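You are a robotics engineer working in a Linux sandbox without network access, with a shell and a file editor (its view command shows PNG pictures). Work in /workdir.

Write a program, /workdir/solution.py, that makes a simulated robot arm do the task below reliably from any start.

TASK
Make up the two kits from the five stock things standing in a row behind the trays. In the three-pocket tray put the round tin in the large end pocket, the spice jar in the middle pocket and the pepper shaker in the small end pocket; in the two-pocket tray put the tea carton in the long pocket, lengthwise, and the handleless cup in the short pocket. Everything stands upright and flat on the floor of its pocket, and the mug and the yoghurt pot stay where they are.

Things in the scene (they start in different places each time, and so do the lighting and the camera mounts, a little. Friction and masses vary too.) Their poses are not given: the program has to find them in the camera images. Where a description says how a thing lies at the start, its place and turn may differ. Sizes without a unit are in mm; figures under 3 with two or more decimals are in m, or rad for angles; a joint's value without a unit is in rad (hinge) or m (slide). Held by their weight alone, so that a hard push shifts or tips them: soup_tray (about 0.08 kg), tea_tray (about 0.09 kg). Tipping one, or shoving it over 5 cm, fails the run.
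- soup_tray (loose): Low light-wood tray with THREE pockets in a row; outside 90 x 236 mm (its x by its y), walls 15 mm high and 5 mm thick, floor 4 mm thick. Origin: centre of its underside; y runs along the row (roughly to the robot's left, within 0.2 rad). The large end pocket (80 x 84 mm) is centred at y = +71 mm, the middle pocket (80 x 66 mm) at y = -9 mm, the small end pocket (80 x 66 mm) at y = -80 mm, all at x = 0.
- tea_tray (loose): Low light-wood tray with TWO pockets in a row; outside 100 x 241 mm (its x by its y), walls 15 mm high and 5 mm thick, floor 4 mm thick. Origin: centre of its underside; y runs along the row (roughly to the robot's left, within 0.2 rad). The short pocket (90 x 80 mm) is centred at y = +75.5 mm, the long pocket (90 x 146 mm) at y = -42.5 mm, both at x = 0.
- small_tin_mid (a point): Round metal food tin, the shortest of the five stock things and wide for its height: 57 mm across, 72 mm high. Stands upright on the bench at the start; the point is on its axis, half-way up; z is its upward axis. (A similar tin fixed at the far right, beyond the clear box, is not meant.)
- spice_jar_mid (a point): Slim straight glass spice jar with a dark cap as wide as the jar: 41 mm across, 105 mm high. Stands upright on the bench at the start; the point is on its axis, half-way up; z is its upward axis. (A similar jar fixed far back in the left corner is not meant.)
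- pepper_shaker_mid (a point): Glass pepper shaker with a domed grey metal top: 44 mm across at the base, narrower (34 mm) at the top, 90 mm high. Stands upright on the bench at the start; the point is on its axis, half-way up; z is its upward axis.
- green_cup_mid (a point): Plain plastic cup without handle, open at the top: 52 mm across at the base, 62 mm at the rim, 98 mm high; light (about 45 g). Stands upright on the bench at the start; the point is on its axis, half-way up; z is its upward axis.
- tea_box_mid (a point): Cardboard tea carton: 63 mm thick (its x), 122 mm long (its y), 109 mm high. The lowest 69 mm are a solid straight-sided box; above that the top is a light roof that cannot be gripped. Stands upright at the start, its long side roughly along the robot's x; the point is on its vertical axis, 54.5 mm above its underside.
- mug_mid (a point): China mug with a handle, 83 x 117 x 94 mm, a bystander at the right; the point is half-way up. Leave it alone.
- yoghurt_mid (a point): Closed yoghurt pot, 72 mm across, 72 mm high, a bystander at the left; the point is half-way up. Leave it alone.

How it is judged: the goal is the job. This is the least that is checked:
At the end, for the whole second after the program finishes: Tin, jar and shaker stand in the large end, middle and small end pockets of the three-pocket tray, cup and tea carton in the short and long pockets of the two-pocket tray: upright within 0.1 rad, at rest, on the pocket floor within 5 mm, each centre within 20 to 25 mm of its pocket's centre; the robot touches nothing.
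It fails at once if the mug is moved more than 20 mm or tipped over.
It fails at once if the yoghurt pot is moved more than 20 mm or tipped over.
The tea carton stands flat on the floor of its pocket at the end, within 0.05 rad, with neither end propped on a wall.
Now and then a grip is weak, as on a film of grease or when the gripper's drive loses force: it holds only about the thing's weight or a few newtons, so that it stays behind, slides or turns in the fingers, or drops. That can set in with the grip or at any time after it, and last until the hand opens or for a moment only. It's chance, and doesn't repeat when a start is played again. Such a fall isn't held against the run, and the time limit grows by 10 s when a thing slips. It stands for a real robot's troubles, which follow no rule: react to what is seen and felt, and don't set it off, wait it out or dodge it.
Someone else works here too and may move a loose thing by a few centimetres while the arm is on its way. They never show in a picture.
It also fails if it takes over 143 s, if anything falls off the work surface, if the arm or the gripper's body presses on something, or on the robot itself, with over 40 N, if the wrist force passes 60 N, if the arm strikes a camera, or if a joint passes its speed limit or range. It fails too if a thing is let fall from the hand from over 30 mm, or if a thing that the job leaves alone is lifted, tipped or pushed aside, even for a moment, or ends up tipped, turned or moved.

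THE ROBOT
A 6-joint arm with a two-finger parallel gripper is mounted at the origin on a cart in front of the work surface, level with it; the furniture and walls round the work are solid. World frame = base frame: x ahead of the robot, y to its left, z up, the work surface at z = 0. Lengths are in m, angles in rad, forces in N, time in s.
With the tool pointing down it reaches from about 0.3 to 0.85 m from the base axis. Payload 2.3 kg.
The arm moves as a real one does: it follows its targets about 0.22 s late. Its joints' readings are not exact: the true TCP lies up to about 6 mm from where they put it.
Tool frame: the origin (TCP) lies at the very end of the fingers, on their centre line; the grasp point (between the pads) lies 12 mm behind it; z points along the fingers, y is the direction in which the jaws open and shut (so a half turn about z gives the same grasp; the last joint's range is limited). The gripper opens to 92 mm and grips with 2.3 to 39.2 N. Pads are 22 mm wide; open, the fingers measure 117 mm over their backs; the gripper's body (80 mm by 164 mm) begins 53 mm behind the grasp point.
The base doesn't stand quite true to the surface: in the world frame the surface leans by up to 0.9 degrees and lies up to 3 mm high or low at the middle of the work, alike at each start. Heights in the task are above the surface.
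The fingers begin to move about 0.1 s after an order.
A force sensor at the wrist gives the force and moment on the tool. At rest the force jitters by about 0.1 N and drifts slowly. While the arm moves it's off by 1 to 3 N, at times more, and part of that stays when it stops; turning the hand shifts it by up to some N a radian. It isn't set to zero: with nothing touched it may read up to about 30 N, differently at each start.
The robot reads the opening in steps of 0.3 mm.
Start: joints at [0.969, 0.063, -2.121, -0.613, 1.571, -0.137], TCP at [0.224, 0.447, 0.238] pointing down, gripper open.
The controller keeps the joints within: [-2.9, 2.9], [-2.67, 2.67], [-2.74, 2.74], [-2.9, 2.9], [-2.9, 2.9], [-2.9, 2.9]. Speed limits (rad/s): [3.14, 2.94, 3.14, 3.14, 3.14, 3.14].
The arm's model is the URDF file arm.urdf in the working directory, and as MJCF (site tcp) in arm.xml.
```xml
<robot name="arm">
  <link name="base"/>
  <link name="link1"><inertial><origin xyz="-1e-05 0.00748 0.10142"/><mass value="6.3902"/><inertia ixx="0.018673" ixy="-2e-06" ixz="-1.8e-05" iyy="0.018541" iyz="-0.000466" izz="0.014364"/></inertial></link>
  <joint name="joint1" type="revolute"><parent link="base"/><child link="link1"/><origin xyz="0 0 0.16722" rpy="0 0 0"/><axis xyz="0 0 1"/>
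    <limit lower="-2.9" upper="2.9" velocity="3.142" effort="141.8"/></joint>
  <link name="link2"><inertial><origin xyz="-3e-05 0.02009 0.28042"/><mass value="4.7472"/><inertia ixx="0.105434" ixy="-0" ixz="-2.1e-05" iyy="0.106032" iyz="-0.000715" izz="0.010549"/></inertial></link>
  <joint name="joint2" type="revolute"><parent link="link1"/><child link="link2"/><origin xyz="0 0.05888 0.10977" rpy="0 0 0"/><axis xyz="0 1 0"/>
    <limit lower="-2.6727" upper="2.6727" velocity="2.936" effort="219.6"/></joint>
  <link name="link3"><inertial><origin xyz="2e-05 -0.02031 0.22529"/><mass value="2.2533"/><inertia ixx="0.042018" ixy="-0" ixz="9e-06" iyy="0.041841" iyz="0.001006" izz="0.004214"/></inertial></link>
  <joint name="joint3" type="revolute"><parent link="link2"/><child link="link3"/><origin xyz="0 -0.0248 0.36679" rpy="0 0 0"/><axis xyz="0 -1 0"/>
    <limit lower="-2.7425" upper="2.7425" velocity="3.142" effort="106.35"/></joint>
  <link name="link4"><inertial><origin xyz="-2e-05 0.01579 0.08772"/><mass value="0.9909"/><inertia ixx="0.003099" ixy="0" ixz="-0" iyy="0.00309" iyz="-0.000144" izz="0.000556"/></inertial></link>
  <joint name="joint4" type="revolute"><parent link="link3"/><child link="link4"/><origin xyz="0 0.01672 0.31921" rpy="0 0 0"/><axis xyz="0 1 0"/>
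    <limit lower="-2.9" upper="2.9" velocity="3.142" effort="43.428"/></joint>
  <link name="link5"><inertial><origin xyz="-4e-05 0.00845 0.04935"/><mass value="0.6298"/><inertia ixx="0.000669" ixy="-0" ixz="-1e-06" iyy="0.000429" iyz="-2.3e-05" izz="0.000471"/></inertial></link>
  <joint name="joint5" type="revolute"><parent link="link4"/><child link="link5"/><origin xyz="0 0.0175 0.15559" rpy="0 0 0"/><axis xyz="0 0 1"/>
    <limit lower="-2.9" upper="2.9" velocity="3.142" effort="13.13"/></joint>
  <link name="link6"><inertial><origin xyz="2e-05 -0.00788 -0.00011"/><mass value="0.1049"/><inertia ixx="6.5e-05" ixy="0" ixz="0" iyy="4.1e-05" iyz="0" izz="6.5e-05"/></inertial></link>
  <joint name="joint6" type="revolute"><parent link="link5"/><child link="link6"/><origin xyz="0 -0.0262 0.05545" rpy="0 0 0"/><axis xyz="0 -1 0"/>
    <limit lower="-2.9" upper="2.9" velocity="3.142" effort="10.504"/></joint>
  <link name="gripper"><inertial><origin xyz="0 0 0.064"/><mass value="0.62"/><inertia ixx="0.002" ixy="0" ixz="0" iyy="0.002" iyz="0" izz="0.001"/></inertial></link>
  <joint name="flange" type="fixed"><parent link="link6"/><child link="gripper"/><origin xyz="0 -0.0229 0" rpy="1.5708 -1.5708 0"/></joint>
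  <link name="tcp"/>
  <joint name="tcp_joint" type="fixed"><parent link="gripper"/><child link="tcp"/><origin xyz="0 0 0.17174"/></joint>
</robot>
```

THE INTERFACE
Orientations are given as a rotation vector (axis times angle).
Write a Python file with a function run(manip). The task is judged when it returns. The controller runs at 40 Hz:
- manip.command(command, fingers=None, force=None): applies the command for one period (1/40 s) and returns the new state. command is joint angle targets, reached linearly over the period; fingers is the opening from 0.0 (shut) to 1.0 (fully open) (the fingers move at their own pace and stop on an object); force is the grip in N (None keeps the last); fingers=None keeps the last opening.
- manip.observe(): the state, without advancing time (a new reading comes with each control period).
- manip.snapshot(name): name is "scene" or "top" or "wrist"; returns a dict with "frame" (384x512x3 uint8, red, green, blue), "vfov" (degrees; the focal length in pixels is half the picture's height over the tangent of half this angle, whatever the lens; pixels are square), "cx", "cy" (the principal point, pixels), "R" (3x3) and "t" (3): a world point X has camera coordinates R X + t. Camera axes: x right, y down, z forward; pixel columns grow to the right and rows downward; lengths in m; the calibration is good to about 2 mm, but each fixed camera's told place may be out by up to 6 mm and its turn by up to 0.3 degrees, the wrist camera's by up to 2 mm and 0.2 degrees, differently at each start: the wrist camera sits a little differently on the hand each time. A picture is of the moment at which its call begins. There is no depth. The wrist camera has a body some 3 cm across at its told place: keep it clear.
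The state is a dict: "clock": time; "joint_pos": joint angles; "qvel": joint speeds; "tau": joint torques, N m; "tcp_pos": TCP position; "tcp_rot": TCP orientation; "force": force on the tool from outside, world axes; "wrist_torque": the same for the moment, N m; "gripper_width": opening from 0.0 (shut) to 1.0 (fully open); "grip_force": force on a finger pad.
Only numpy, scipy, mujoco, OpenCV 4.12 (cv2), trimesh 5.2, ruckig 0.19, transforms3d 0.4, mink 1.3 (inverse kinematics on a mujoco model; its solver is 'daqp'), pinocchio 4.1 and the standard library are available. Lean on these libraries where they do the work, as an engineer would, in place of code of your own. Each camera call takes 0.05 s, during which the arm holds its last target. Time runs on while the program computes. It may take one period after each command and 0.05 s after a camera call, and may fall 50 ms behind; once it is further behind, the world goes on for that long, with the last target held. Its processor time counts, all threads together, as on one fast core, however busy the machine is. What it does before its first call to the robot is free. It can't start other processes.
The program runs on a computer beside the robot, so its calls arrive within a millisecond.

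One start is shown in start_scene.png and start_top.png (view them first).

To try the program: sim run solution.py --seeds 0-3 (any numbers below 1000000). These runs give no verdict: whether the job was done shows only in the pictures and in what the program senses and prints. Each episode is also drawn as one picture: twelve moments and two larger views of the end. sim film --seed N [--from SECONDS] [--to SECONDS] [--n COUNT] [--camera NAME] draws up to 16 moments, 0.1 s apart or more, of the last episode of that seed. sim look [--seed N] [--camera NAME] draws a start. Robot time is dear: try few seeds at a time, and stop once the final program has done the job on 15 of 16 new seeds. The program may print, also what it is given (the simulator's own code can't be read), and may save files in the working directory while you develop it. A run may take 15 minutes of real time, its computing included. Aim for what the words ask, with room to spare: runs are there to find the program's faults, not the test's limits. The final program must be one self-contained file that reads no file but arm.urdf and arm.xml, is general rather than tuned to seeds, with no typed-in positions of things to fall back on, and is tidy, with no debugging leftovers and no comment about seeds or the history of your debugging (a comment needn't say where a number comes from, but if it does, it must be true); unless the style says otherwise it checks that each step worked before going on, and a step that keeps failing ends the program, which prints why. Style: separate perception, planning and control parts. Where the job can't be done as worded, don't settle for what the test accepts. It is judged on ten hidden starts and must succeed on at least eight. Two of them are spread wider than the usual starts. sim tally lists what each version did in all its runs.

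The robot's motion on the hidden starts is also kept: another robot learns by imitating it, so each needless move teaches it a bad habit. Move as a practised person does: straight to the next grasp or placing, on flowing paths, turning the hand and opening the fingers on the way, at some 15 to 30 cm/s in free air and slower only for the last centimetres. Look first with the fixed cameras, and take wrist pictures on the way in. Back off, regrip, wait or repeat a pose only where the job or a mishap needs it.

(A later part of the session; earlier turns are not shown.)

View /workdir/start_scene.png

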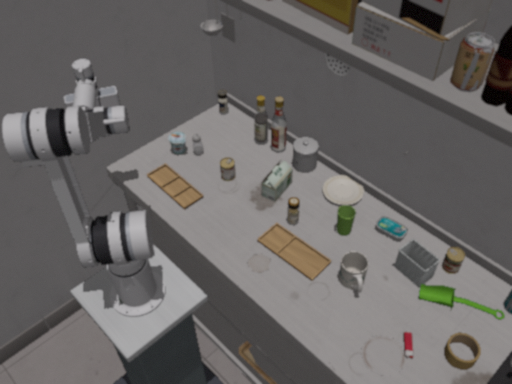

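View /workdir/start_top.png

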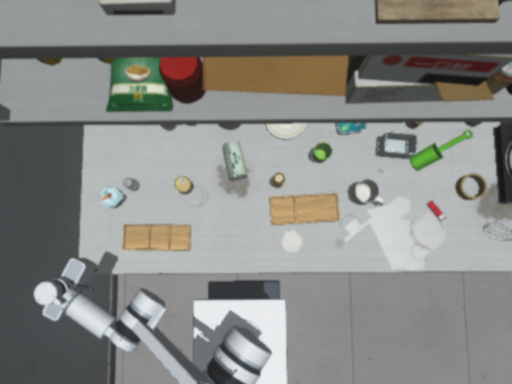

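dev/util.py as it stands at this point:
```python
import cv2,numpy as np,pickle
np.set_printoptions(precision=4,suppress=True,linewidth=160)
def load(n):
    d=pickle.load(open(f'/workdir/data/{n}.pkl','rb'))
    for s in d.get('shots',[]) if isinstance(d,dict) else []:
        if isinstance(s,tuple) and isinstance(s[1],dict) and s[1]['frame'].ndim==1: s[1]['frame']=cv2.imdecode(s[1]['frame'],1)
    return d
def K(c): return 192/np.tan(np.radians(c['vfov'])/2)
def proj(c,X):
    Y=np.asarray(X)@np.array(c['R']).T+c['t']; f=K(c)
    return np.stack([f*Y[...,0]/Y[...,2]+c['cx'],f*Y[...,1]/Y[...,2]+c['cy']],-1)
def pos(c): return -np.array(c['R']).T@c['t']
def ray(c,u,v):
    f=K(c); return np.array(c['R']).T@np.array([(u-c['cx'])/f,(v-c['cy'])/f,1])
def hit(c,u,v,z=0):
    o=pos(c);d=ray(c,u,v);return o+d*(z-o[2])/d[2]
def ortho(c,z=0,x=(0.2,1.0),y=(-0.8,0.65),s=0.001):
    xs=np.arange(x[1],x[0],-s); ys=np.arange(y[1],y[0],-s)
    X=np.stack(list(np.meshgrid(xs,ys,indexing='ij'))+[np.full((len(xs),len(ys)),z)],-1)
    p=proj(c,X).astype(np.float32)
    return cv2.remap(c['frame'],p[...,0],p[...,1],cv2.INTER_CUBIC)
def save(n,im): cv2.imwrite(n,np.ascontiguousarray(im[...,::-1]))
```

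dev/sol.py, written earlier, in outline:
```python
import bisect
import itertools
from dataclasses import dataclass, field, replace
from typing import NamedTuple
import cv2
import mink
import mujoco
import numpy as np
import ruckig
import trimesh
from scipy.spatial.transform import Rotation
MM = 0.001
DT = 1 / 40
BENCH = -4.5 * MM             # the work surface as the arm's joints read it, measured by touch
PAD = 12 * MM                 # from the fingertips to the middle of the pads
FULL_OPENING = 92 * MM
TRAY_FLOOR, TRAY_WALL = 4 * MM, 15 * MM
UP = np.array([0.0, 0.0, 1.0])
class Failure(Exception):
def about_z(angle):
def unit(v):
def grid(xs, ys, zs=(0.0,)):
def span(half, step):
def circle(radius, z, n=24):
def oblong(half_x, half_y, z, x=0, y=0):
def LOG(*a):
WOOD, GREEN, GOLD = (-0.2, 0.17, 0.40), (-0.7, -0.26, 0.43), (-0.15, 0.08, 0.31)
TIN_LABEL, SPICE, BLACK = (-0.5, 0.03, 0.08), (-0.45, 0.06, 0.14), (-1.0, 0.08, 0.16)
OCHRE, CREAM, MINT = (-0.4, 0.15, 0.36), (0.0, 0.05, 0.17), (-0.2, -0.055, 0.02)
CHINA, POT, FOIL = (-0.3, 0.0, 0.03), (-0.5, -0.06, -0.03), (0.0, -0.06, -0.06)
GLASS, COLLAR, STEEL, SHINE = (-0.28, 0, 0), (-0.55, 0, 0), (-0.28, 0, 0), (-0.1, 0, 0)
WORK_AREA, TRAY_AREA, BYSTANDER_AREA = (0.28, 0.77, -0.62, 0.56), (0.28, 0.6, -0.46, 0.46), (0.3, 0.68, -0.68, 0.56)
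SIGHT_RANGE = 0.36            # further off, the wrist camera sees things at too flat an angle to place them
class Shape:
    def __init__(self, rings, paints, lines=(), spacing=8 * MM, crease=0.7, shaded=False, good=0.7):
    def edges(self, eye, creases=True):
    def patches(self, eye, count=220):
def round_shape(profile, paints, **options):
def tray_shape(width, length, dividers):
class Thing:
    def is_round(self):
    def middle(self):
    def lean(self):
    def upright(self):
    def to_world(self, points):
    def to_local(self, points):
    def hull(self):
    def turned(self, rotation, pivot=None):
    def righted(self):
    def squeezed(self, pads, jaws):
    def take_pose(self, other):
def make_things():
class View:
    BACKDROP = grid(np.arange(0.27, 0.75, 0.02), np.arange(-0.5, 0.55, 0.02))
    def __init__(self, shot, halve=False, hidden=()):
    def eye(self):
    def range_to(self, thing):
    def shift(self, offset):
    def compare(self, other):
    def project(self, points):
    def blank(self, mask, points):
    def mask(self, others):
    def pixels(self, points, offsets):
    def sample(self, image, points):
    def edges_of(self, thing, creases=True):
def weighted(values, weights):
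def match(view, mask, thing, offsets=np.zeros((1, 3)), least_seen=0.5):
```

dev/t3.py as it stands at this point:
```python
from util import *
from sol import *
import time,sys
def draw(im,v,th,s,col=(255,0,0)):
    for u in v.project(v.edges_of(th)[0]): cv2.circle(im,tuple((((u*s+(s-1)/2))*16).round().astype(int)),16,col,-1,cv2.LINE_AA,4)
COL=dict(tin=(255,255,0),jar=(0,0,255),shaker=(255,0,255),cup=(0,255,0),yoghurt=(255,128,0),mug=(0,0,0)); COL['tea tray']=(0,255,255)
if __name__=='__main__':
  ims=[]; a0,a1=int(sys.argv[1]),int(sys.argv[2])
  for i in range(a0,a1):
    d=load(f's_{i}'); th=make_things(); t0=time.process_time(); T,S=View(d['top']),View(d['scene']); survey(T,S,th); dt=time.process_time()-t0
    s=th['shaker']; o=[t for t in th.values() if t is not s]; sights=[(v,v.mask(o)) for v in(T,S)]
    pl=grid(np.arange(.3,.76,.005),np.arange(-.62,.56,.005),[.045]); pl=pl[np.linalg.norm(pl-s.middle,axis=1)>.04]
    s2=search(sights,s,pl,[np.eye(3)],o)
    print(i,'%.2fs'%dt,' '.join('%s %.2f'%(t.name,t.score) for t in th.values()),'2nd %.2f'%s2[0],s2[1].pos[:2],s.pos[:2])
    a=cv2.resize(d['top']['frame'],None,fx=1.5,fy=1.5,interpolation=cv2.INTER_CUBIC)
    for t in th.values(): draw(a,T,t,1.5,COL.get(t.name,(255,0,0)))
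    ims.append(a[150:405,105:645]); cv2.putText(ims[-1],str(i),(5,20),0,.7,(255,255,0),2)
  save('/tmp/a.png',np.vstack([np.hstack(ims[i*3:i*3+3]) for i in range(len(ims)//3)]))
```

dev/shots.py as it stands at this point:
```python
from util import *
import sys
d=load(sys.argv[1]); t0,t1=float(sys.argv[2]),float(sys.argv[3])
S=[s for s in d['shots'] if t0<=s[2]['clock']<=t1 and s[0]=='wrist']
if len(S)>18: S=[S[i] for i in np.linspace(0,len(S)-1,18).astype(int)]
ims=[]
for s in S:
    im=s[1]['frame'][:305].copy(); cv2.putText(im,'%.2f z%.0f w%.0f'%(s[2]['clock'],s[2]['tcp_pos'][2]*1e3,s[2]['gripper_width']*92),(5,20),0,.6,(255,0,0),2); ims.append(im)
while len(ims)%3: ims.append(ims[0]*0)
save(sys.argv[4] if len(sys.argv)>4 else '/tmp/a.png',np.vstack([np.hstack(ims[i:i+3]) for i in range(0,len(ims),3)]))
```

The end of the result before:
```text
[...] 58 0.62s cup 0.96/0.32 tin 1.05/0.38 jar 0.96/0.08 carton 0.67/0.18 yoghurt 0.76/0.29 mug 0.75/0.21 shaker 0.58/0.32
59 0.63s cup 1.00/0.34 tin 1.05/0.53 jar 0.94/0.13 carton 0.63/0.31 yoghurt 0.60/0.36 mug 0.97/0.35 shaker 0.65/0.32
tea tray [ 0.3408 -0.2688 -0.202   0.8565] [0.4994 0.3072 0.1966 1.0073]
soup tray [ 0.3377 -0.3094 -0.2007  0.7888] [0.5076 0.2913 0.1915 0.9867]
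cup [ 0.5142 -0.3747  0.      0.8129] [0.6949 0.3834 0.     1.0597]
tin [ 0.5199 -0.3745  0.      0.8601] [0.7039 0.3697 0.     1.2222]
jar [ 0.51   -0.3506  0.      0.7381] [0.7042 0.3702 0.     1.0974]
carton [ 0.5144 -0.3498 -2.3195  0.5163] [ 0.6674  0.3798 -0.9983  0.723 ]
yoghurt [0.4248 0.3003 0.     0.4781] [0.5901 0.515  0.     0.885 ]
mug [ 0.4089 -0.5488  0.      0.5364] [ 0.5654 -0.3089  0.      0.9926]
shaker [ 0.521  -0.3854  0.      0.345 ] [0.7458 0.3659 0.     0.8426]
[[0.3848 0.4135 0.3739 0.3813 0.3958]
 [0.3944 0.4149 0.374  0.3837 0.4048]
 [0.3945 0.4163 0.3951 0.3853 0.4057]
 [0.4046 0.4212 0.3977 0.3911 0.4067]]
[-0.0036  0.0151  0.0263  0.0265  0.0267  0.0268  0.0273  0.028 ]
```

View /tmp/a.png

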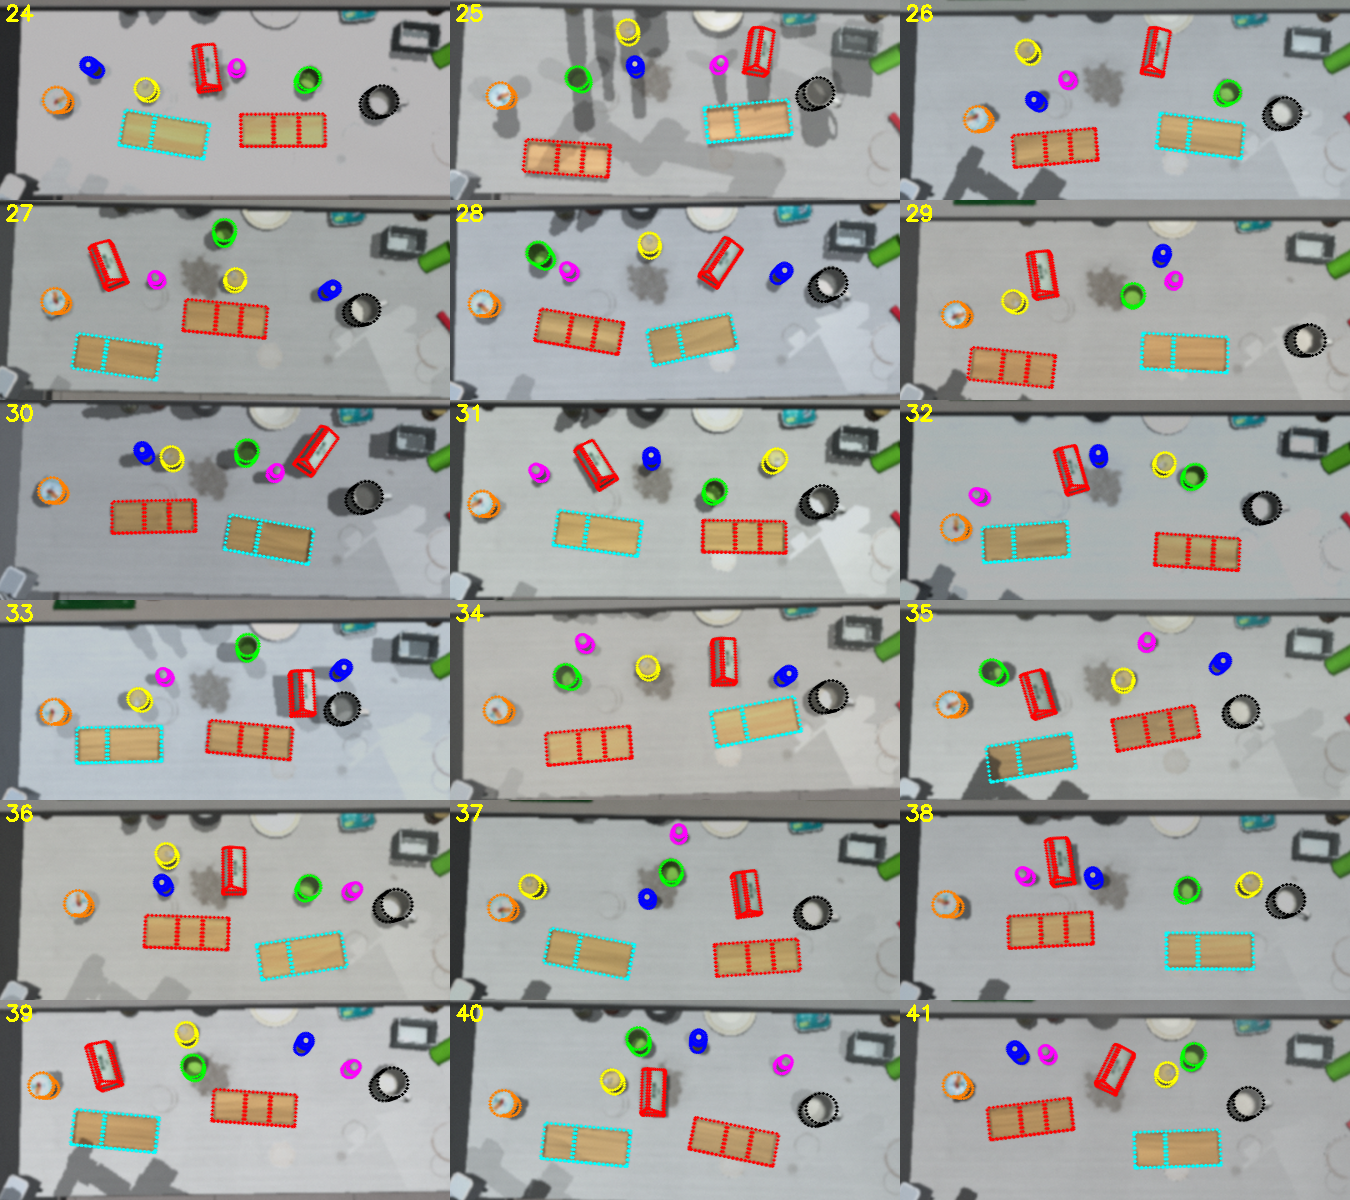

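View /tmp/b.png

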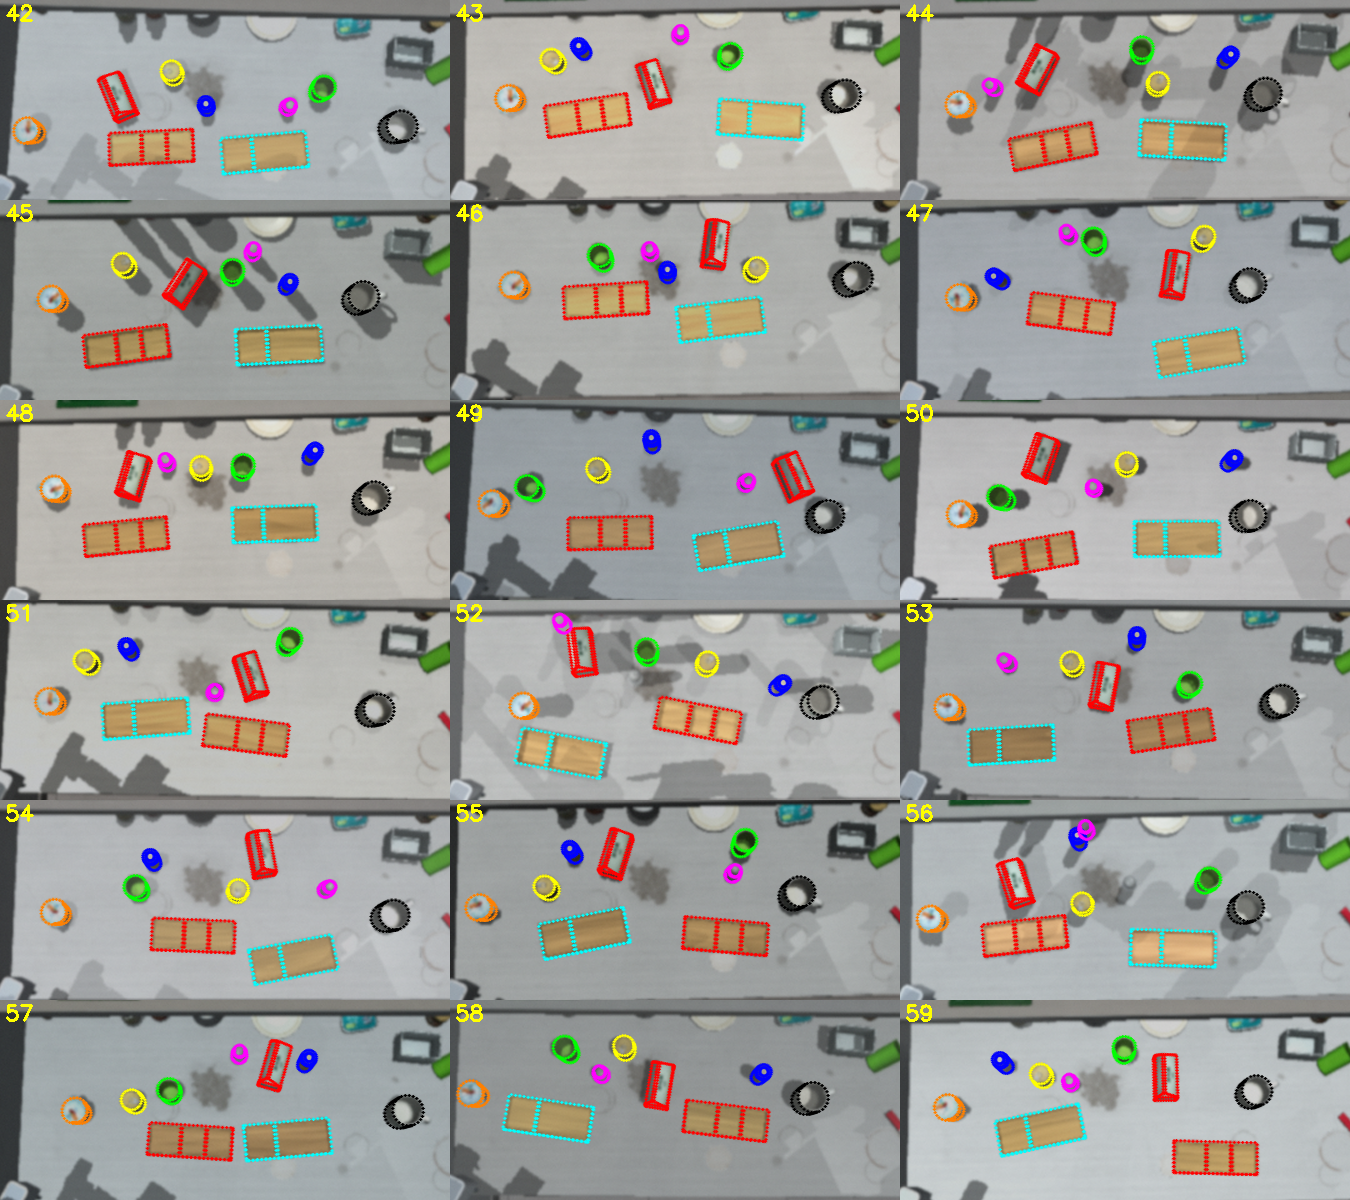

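```bash
cd /workdir/dev && export OPENBLAS_NUM_THREADS=1; sed -n '/^def match/,/^def fit/p' p1_per.py; cat > t15.py <<'E'
from util import *
from sol import *
import sys,sol,time
from t3 import draw
rows=[]
for i in map(int,sys.argv[1:]):
    d=load(f's_{i}'); th=make_things(); T,S=View(d['top']),View(d['scene']); survey(T,S,th); t=th['shaker']; done=[o for o in th.values() if o is not t]
    sights=[(v,v.mask(done)) for v in(T,S)]; pl=spots_in(WORK_AREA,.005)+UP*(BENCH+t.shape.height/2); row=[]
    for k in range(4):
        s,c=search(sights,t,pl,[np.eye(3)],done); pl=pl[np.linalg.norm(pl-c.middle,axis=1)>.04]
        for (v,m),n in zip(sights,('top','scene')):
            u=v.project(c.middle); M=np.array([[4,0,90-4*u[0]],[0,4,90-4*u[1]]]); im=cv2.warpAffine(d[n]['frame'],M,(180,180),flags=cv2.INTER_CUBIC)
            for p in v.project(v.edges_of(c)[0]): cv2.circle(im,tuple((M@[*p,1]).round().astype(int)),0,(255,0,255),-1)
            sc,se=match(v,m,c); cv2.putText(im,'%.2f %.1f'%(sc[0],se[0]) if n=='scene' else '%d %.2f %.1f'%(i,sc[0],se[0]),(3,14),0,.5,(255,255,0),1)
            if n=='scene': cv2.putText(im,'%.3f %.3f'%tuple(c.pos[:2]),(3,172),0,.5,(255,255,0),1)
            row.append(im)
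    rows.append(np.hstack(row))
save('/tmp/a.png',np.vstack(rows))
E
python t15.py 52 56 30 20 50 55 44 25 24
```

View /tmp/a.png

```text
def match(view, mask, thing, offsets=np.zeros((1, 3)), least_seen=0.5):
    """How well the picture shows the thing moved by each offset (about 1 at best), and the share of it in sight."""
    at, normal, length = view.edges_of(thing)
    pixels = view.pixels(at, offsets)
    weight = cv2.remap(mask, *pixels, cv2.INTER_NEAREST) * (length / length.sum()).astype(np.float32)
    found = cv2.remap(view.direction, *pixels, cv2.INTER_LINEAR)
    nx, ny = normal.T.astype(np.float32)
    seen = weight.sum(1)
    edges = weighted(found[..., 0] * (nx * nx - ny * ny) + found[..., 1] * (2 * nx * ny), weight)
    edges /= np.maximum(seen, least_seen)

    at, normal, paint, facing = thing.shape.patches(thing.to_local(view.eye))
    pixels = view.pixels(thing.to_world(at), offsets)
    weight = cv2.remap(mask, *pixels, cv2.INTER_NEAREST) * (facing / facing.sum())
    weight /= np.maximum(weight.sum(1, keepdims=True), 0.05)
    light, red, yellow = cv2.split(cv2.remap(view.colour, *pixels, cv2.INTER_LINEAR))
    spread = 0.035 + 0.45 * np.hypot(paint[:, 1], paint[:, 2])
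    tint = weighted(1 / (1 + (2 * (red - paint[:, 1]) ** 2 + (yellow - paint[:, 2]) ** 2) / spread ** 2), weight)
    score = edges + 0.6 * (tint - 0.7)
    if view.relief is not None:
        score += weighted(cv2.remap(view.relief, *pixels, cv2.INTER_NEAREST), weight) - 0.7
    if thing.shape.shaded:
        light -= weighted(light, weight)[:, None]
        # The paints are those of the standing thing; what a fall turns upward is brighter.
        shade = (paint[:, 0] + 0.45 * (normal @ thing.rot[2] - np.maximum(normal[:, 2], 0))).astype(np.float32)
        model = shade - np.einsum("ij,j->i", weight, shade)[:, None]
        scale = np.sqrt((weighted(light * light, weight) + 0.002) * (weighted(model * model, weight) + 0.002))
        score += 0.4 * (np.maximum(weighted(light * model, weight) / scale, 0) - 0.4)
    return score, seen


def fit(sights, thing, freedom, reach=(3, 2, 2)):
```

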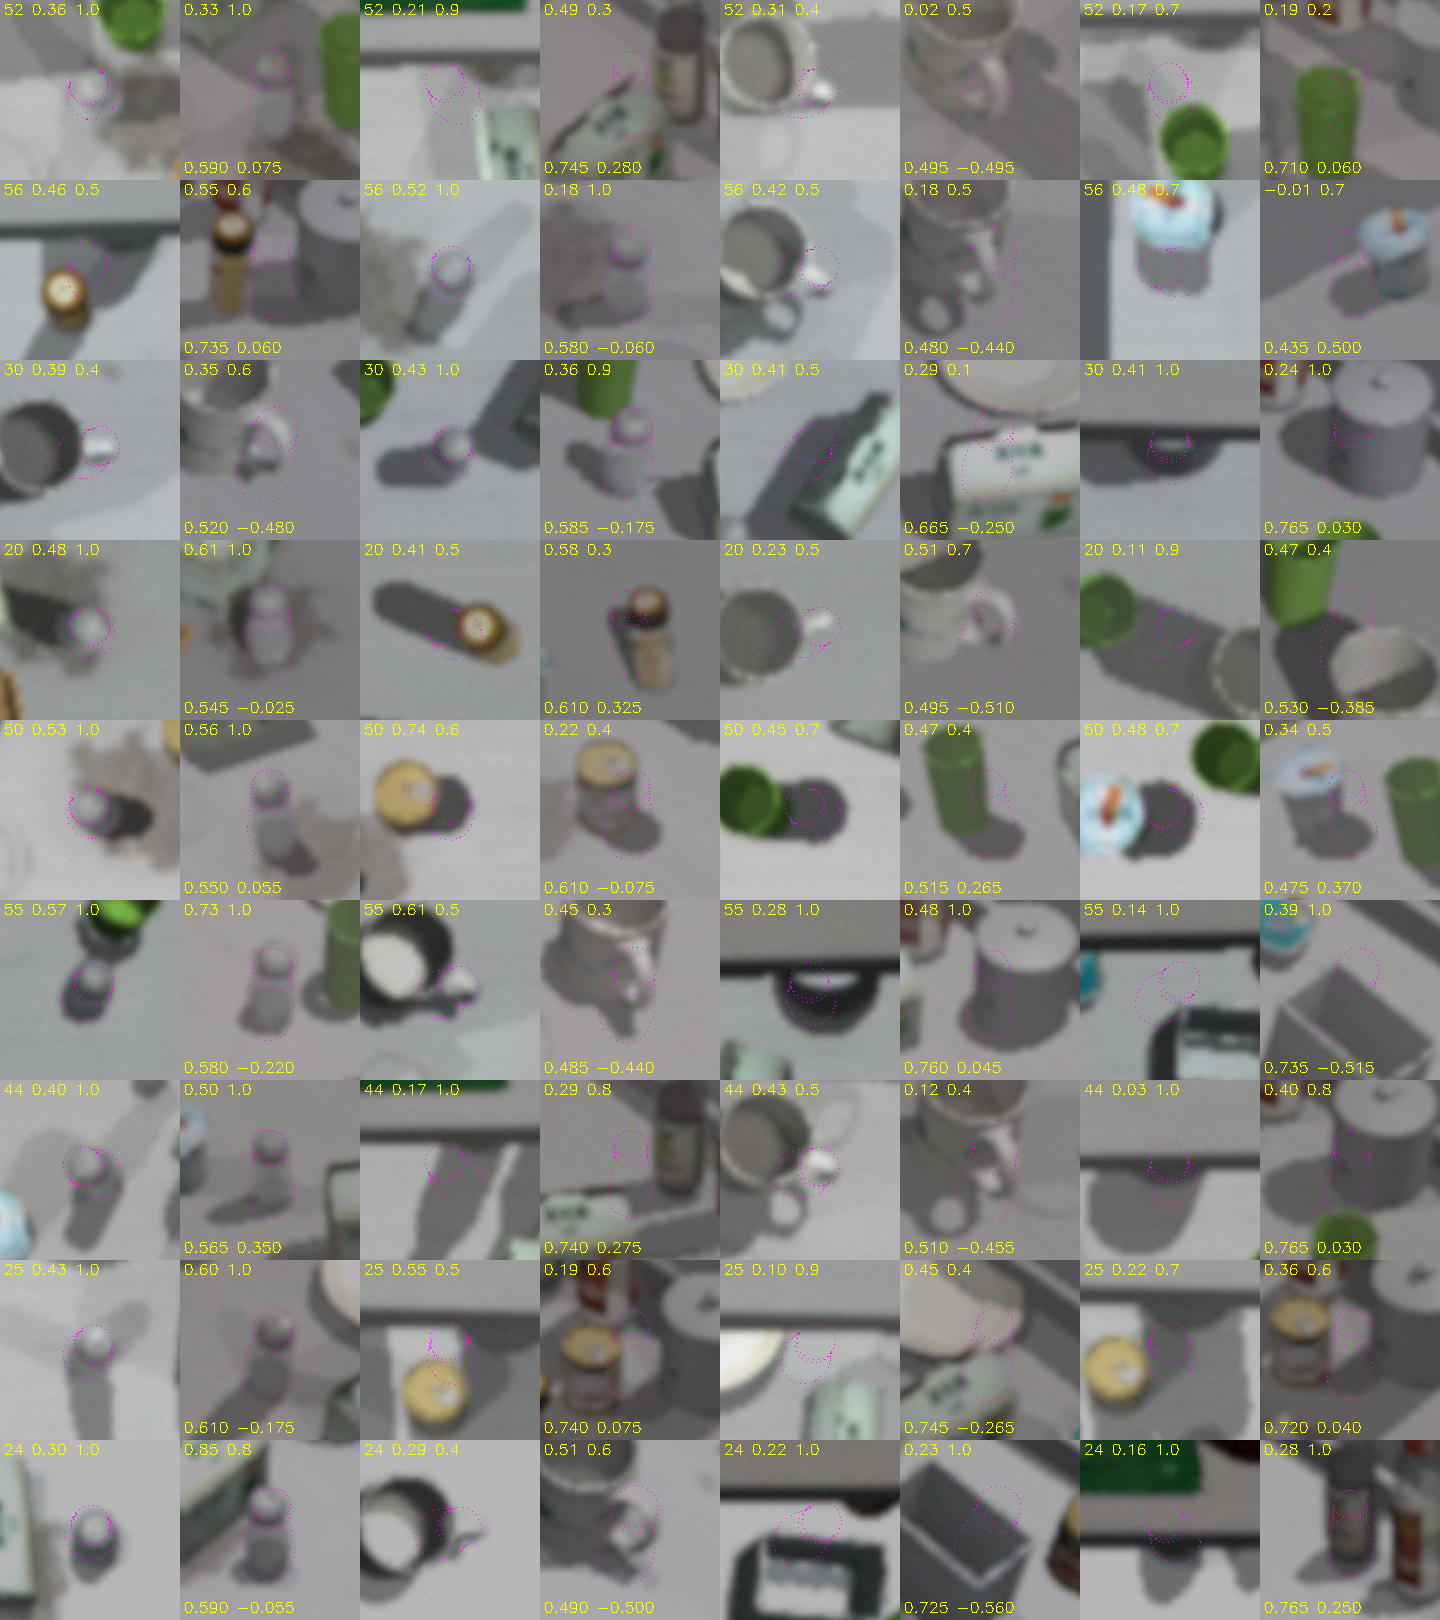

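```bash
cd /workdir/dev && export OPENBLAS_NUM_THREADS=1; cat > t16.py <<'E'
from util import *
from sol import *
import sys,sol
src=open('p1_per.py').read(); a=src.index('def match('); b=src.index('def fit(')
m=src[a:b].replace('def match(','def feats(').replace("    if view.relief is not None:\n        score += ","    rel=0*score\n    if view.relief is not None:\n        rel = ").replace("        score += 0.4 * (np.maximum(weighted(light * model, weight) / scale, 0) - 0.4)","        sh=weighted(light * model, weight) / scale").replace('return score, seen','return np.c_[edges*np.maximum(seen,least_seen),tint-.7,rel,sh,seen]')
exec(m); OUT={}
fix=[p for p in obstacles(World({})) if p.top>.05]
for i in range(int(sys.argv[1]),int(sys.argv[2])):
    d=load(f's_{i}'); th=make_things(); T,S=View(d['top']),View(d['scene']); survey(T,S,th); t=th['shaker']; done=[o for o in th.values() if o is not t]
    true={52:[.59,.075],56:[.58,-.06]}.get(i,t.pos[:2])
    sights=[(v,v.mask(done)) for v in(T,S)]; pl=spots_in(WORK_AREA,.005)+UP*(BENCH+t.shape.height/2)
    g=np.min([gap(footprint(o),pl) for o in done],0)-.022; pl=pl[g>-.012]; g=g[g>-.012]; gf=np.min([gap(p.outline,pl) for p in fix],0)-.022
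    tiles=np.floor((pl[:,:2]-pl[:,:2].min(0))/.2)@[1,100]; Fe=np.zeros((len(pl),2,5))
    for k in np.unique(tiles):
        p=pl[tiles==k]; c=p.mean(0); tr=replace(t,pos=c-UP*.045)
        Fe[tiles==k]=np.stack([feats(v,mk,tr,p-c) for v,mk in sights],1)
    OUT[i]=dict(F=Fe,g=g,gf=gf,d=np.linalg.norm(pl[:,:2]-true,axis=1),pl=pl)
pickle.dump(OUT,open(f'/tmp/feat{sys.argv[1]}.pkl','wb'))
E
for a in 0 15 30 45; do python t16.py $a $((a+15)) & done; wait; cat > t17.py <<'E'
from util import *
O={}
for a in (0,15,30,45): O.update(pickle.load(open(f'/tmp/feat{a}.pkl','rb')))
def ev(name,ls=.5,wt=.6,wr=1,ws=.4,hid=0,gmin=-.012,fixx=False,show=False):
    M=[]
    for i,o in O.items():
        F=o['F']; s=(F[...,0]/np.maximum(F[...,4],ls)+wt*F[...,1]+wr*F[...,2]+ws*(np.maximum(F[...,3],0)-.4)-hid*(1-F[...,4])).mean(1)
        ok=(o['g']>gmin)&((o['gf']>0)|(not fixx)); t=s[ok&(o['d']<.012)].max(); k=np.where(ok&(o['d']>.035),s,-9).argmax(); M.append((round(t-s[k],2),i,round(t,2),*o['pl'][k,:2].round(2)))
    M.sort(); print(name,'mean %.2f'%np.mean([m[0] for m in M]),[(float(m[0]),m[1]) for m in M[:7]])
    if show: print(np.array(M[:8]))
ev('base'); ev('gap',gmin=.005); ev('gap+fix',gmin=.005,fixx=True); ev('hid',hid=.4); ev('all',gmin=.005,fixx=True,hid=.4,show=True); ev('all-fix',gmin=.005,hid=.4); ev('ls1',gmin=.005,fixx=True,ls=1)
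for wr in (0,.5,1,1.5):
  for ws in (.4,.8,1.2): ev(f'wr{wr} ws{ws}',gmin=.005,fixx=True,hid=.4,wr=wr,ws=ws)
T=np.array([o['F'][o['d'].argmin()] for o in O.values()]); print(T.min(0),T.mean(0)); print(sorted(round(o['g'][o['d'].argmin()],3) for o in O.values())[:5])
E
python t17.py
```

```text
base mean 0.30 [(-0.15, 56), (-0.0, 30), (0.0, 52), (0.07, 50), (0.08, 20), (0.12, 55), (0.14, 25)]
gap mean 0.36 [(0.0, 52), (0.08, 30), (0.13, 56), (0.16, 45), (0.2, 50), (0.21, 11), (0.21, 21)]
gap+fix mean 0.39 [(0.02, 52), (0.09, 30), (0.15, 56), (0.16, 45), (0.2, 50), (0.21, 44), (0.23, 25)]
hid mean 0.37 [(0.02, 56), (0.05, 30), (0.15, 52), (0.19, 28), (0.19, 45), (0.21, 11), (0.24, 50)]
all mean 0.41 [(0.07, 30), (0.19, 28), (0.19, 45), (0.19, 56), (0.2, 52), (0.24, 50), (0.25, 44)]
[[ 0.07 30.    0.37  0.31 -0.62]
 [ 0.19 28.    0.51  0.75  0.3 ]
 [ 0.19 45.    0.52  0.63 -0.15]
 [ 0.19 56.    0.36  0.43 -0.36]
 [ 0.2  52.    0.36  0.75  0.29]
 [ 0.24 50.    0.55  0.77  0.31]
 [ 0.25 44.    0.45  0.46 -0.37]
 [ 0.27 48.    0.55  0.74  0.28]]
all-fix mean 0.37 [(0.05, 30), (0.15, 52), (0.18, 56), (0.19, 28), (0.19, 45), (0.21, 11), (0.24, 50)]
ls1 mean 0.39 [(0.05, 52), (0.08, 30), (0.17, 56), (0.18, 28), (0.2, 45), (0.23, 44), (0.23, 50)]
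wr0 ws0.4 mean 0.38 [(0.06, 45), (0.07, 11), (0.07, 52), (0.09, 30), (0.17, 23), (0.17, 28), (0.18, 25)]
wr0 ws0.8 mean 0.51 [(0.0, 52), (0.18, 28), (0.18, 45), (0.22, 11), (0.23, 23), (0.23, 30), (0.3, 44)]
wr0 ws1.2 mean 0.59 [(-0.05, 52), (0.19, 28), (0.2, 45), (0.22, 23), (0.29, 11), (0.32, 55), (0.33, 20)]
wr0.5 ws0.4 mean 0.42 [(0.15, 30), (0.15, 52), (0.17, 45), (0.18, 28), (0.21, 56), (0.22, 11), (0.22, 44)]
wr0.5 ws0.8 mean 0.55 [(0.08, 52), (0.21, 28), (0.26, 45), (0.32, 44), (0.33, 30), (0.34, 11), (0.35, 56)]
wr0.5 ws1.2 mean 0.64 [(0.03, 52), (0.22, 28), (0.31, 45), (0.37, 11), (0.37, 20), (0.37, 23), (0.39, 56)]
wr1 ws0.4 mean 0.41 [(0.07, 30), (0.19, 28), (0.19, 45), (0.19, 56), (0.2, 52), (0.24, 50), (0.25, 44)]
wr1 ws0.8 mean 0.54 [(0.16, 52), (0.23, 28), (0.24, 30), (0.28, 45), (0.33, 56), (0.35, 44), (0.35, 50)]
wr1 ws1.2 mean 0.64 [(0.11, 52), (0.25, 28), (0.37, 45), (0.38, 56), (0.4, 20), (0.4, 30), (0.45, 11)]
wr1.5 ws0.4 mean 0.37 [(-0.02, 30), (0.09, 52), (0.14, 56), (0.15, 50), (0.21, 2), (0.21, 28), (0.21, 44)]
wr1.5 ws0.8 mean 0.51 [(0.15, 30), (0.16, 52), (0.24, 28), (0.27, 50), (0.3, 45), (0.3, 56), (0.31, 58)]
wr1.5 ws1.2 mean 0.61 [(0.19, 52), (0.28, 28), (0.32, 30), (0.37, 58), (0.38, 56), (0.39, 45), (0.39, 50)]
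[[ 0.1106 -0.2676  0.      0.1989  1.    ]
 [ 0.2165  0.1669 -0.3772  0.1254  0.4225]] [[ 0.4361  0.1908  0.      0.5743  1.    ]
 [ 0.4661  0.2401 -0.0171  0.5417  0.9392]]
[np.float64(0.023), np.float64(0.026), np.float64(0.029), np.float64(0.031), np.float64(0.031)]
```

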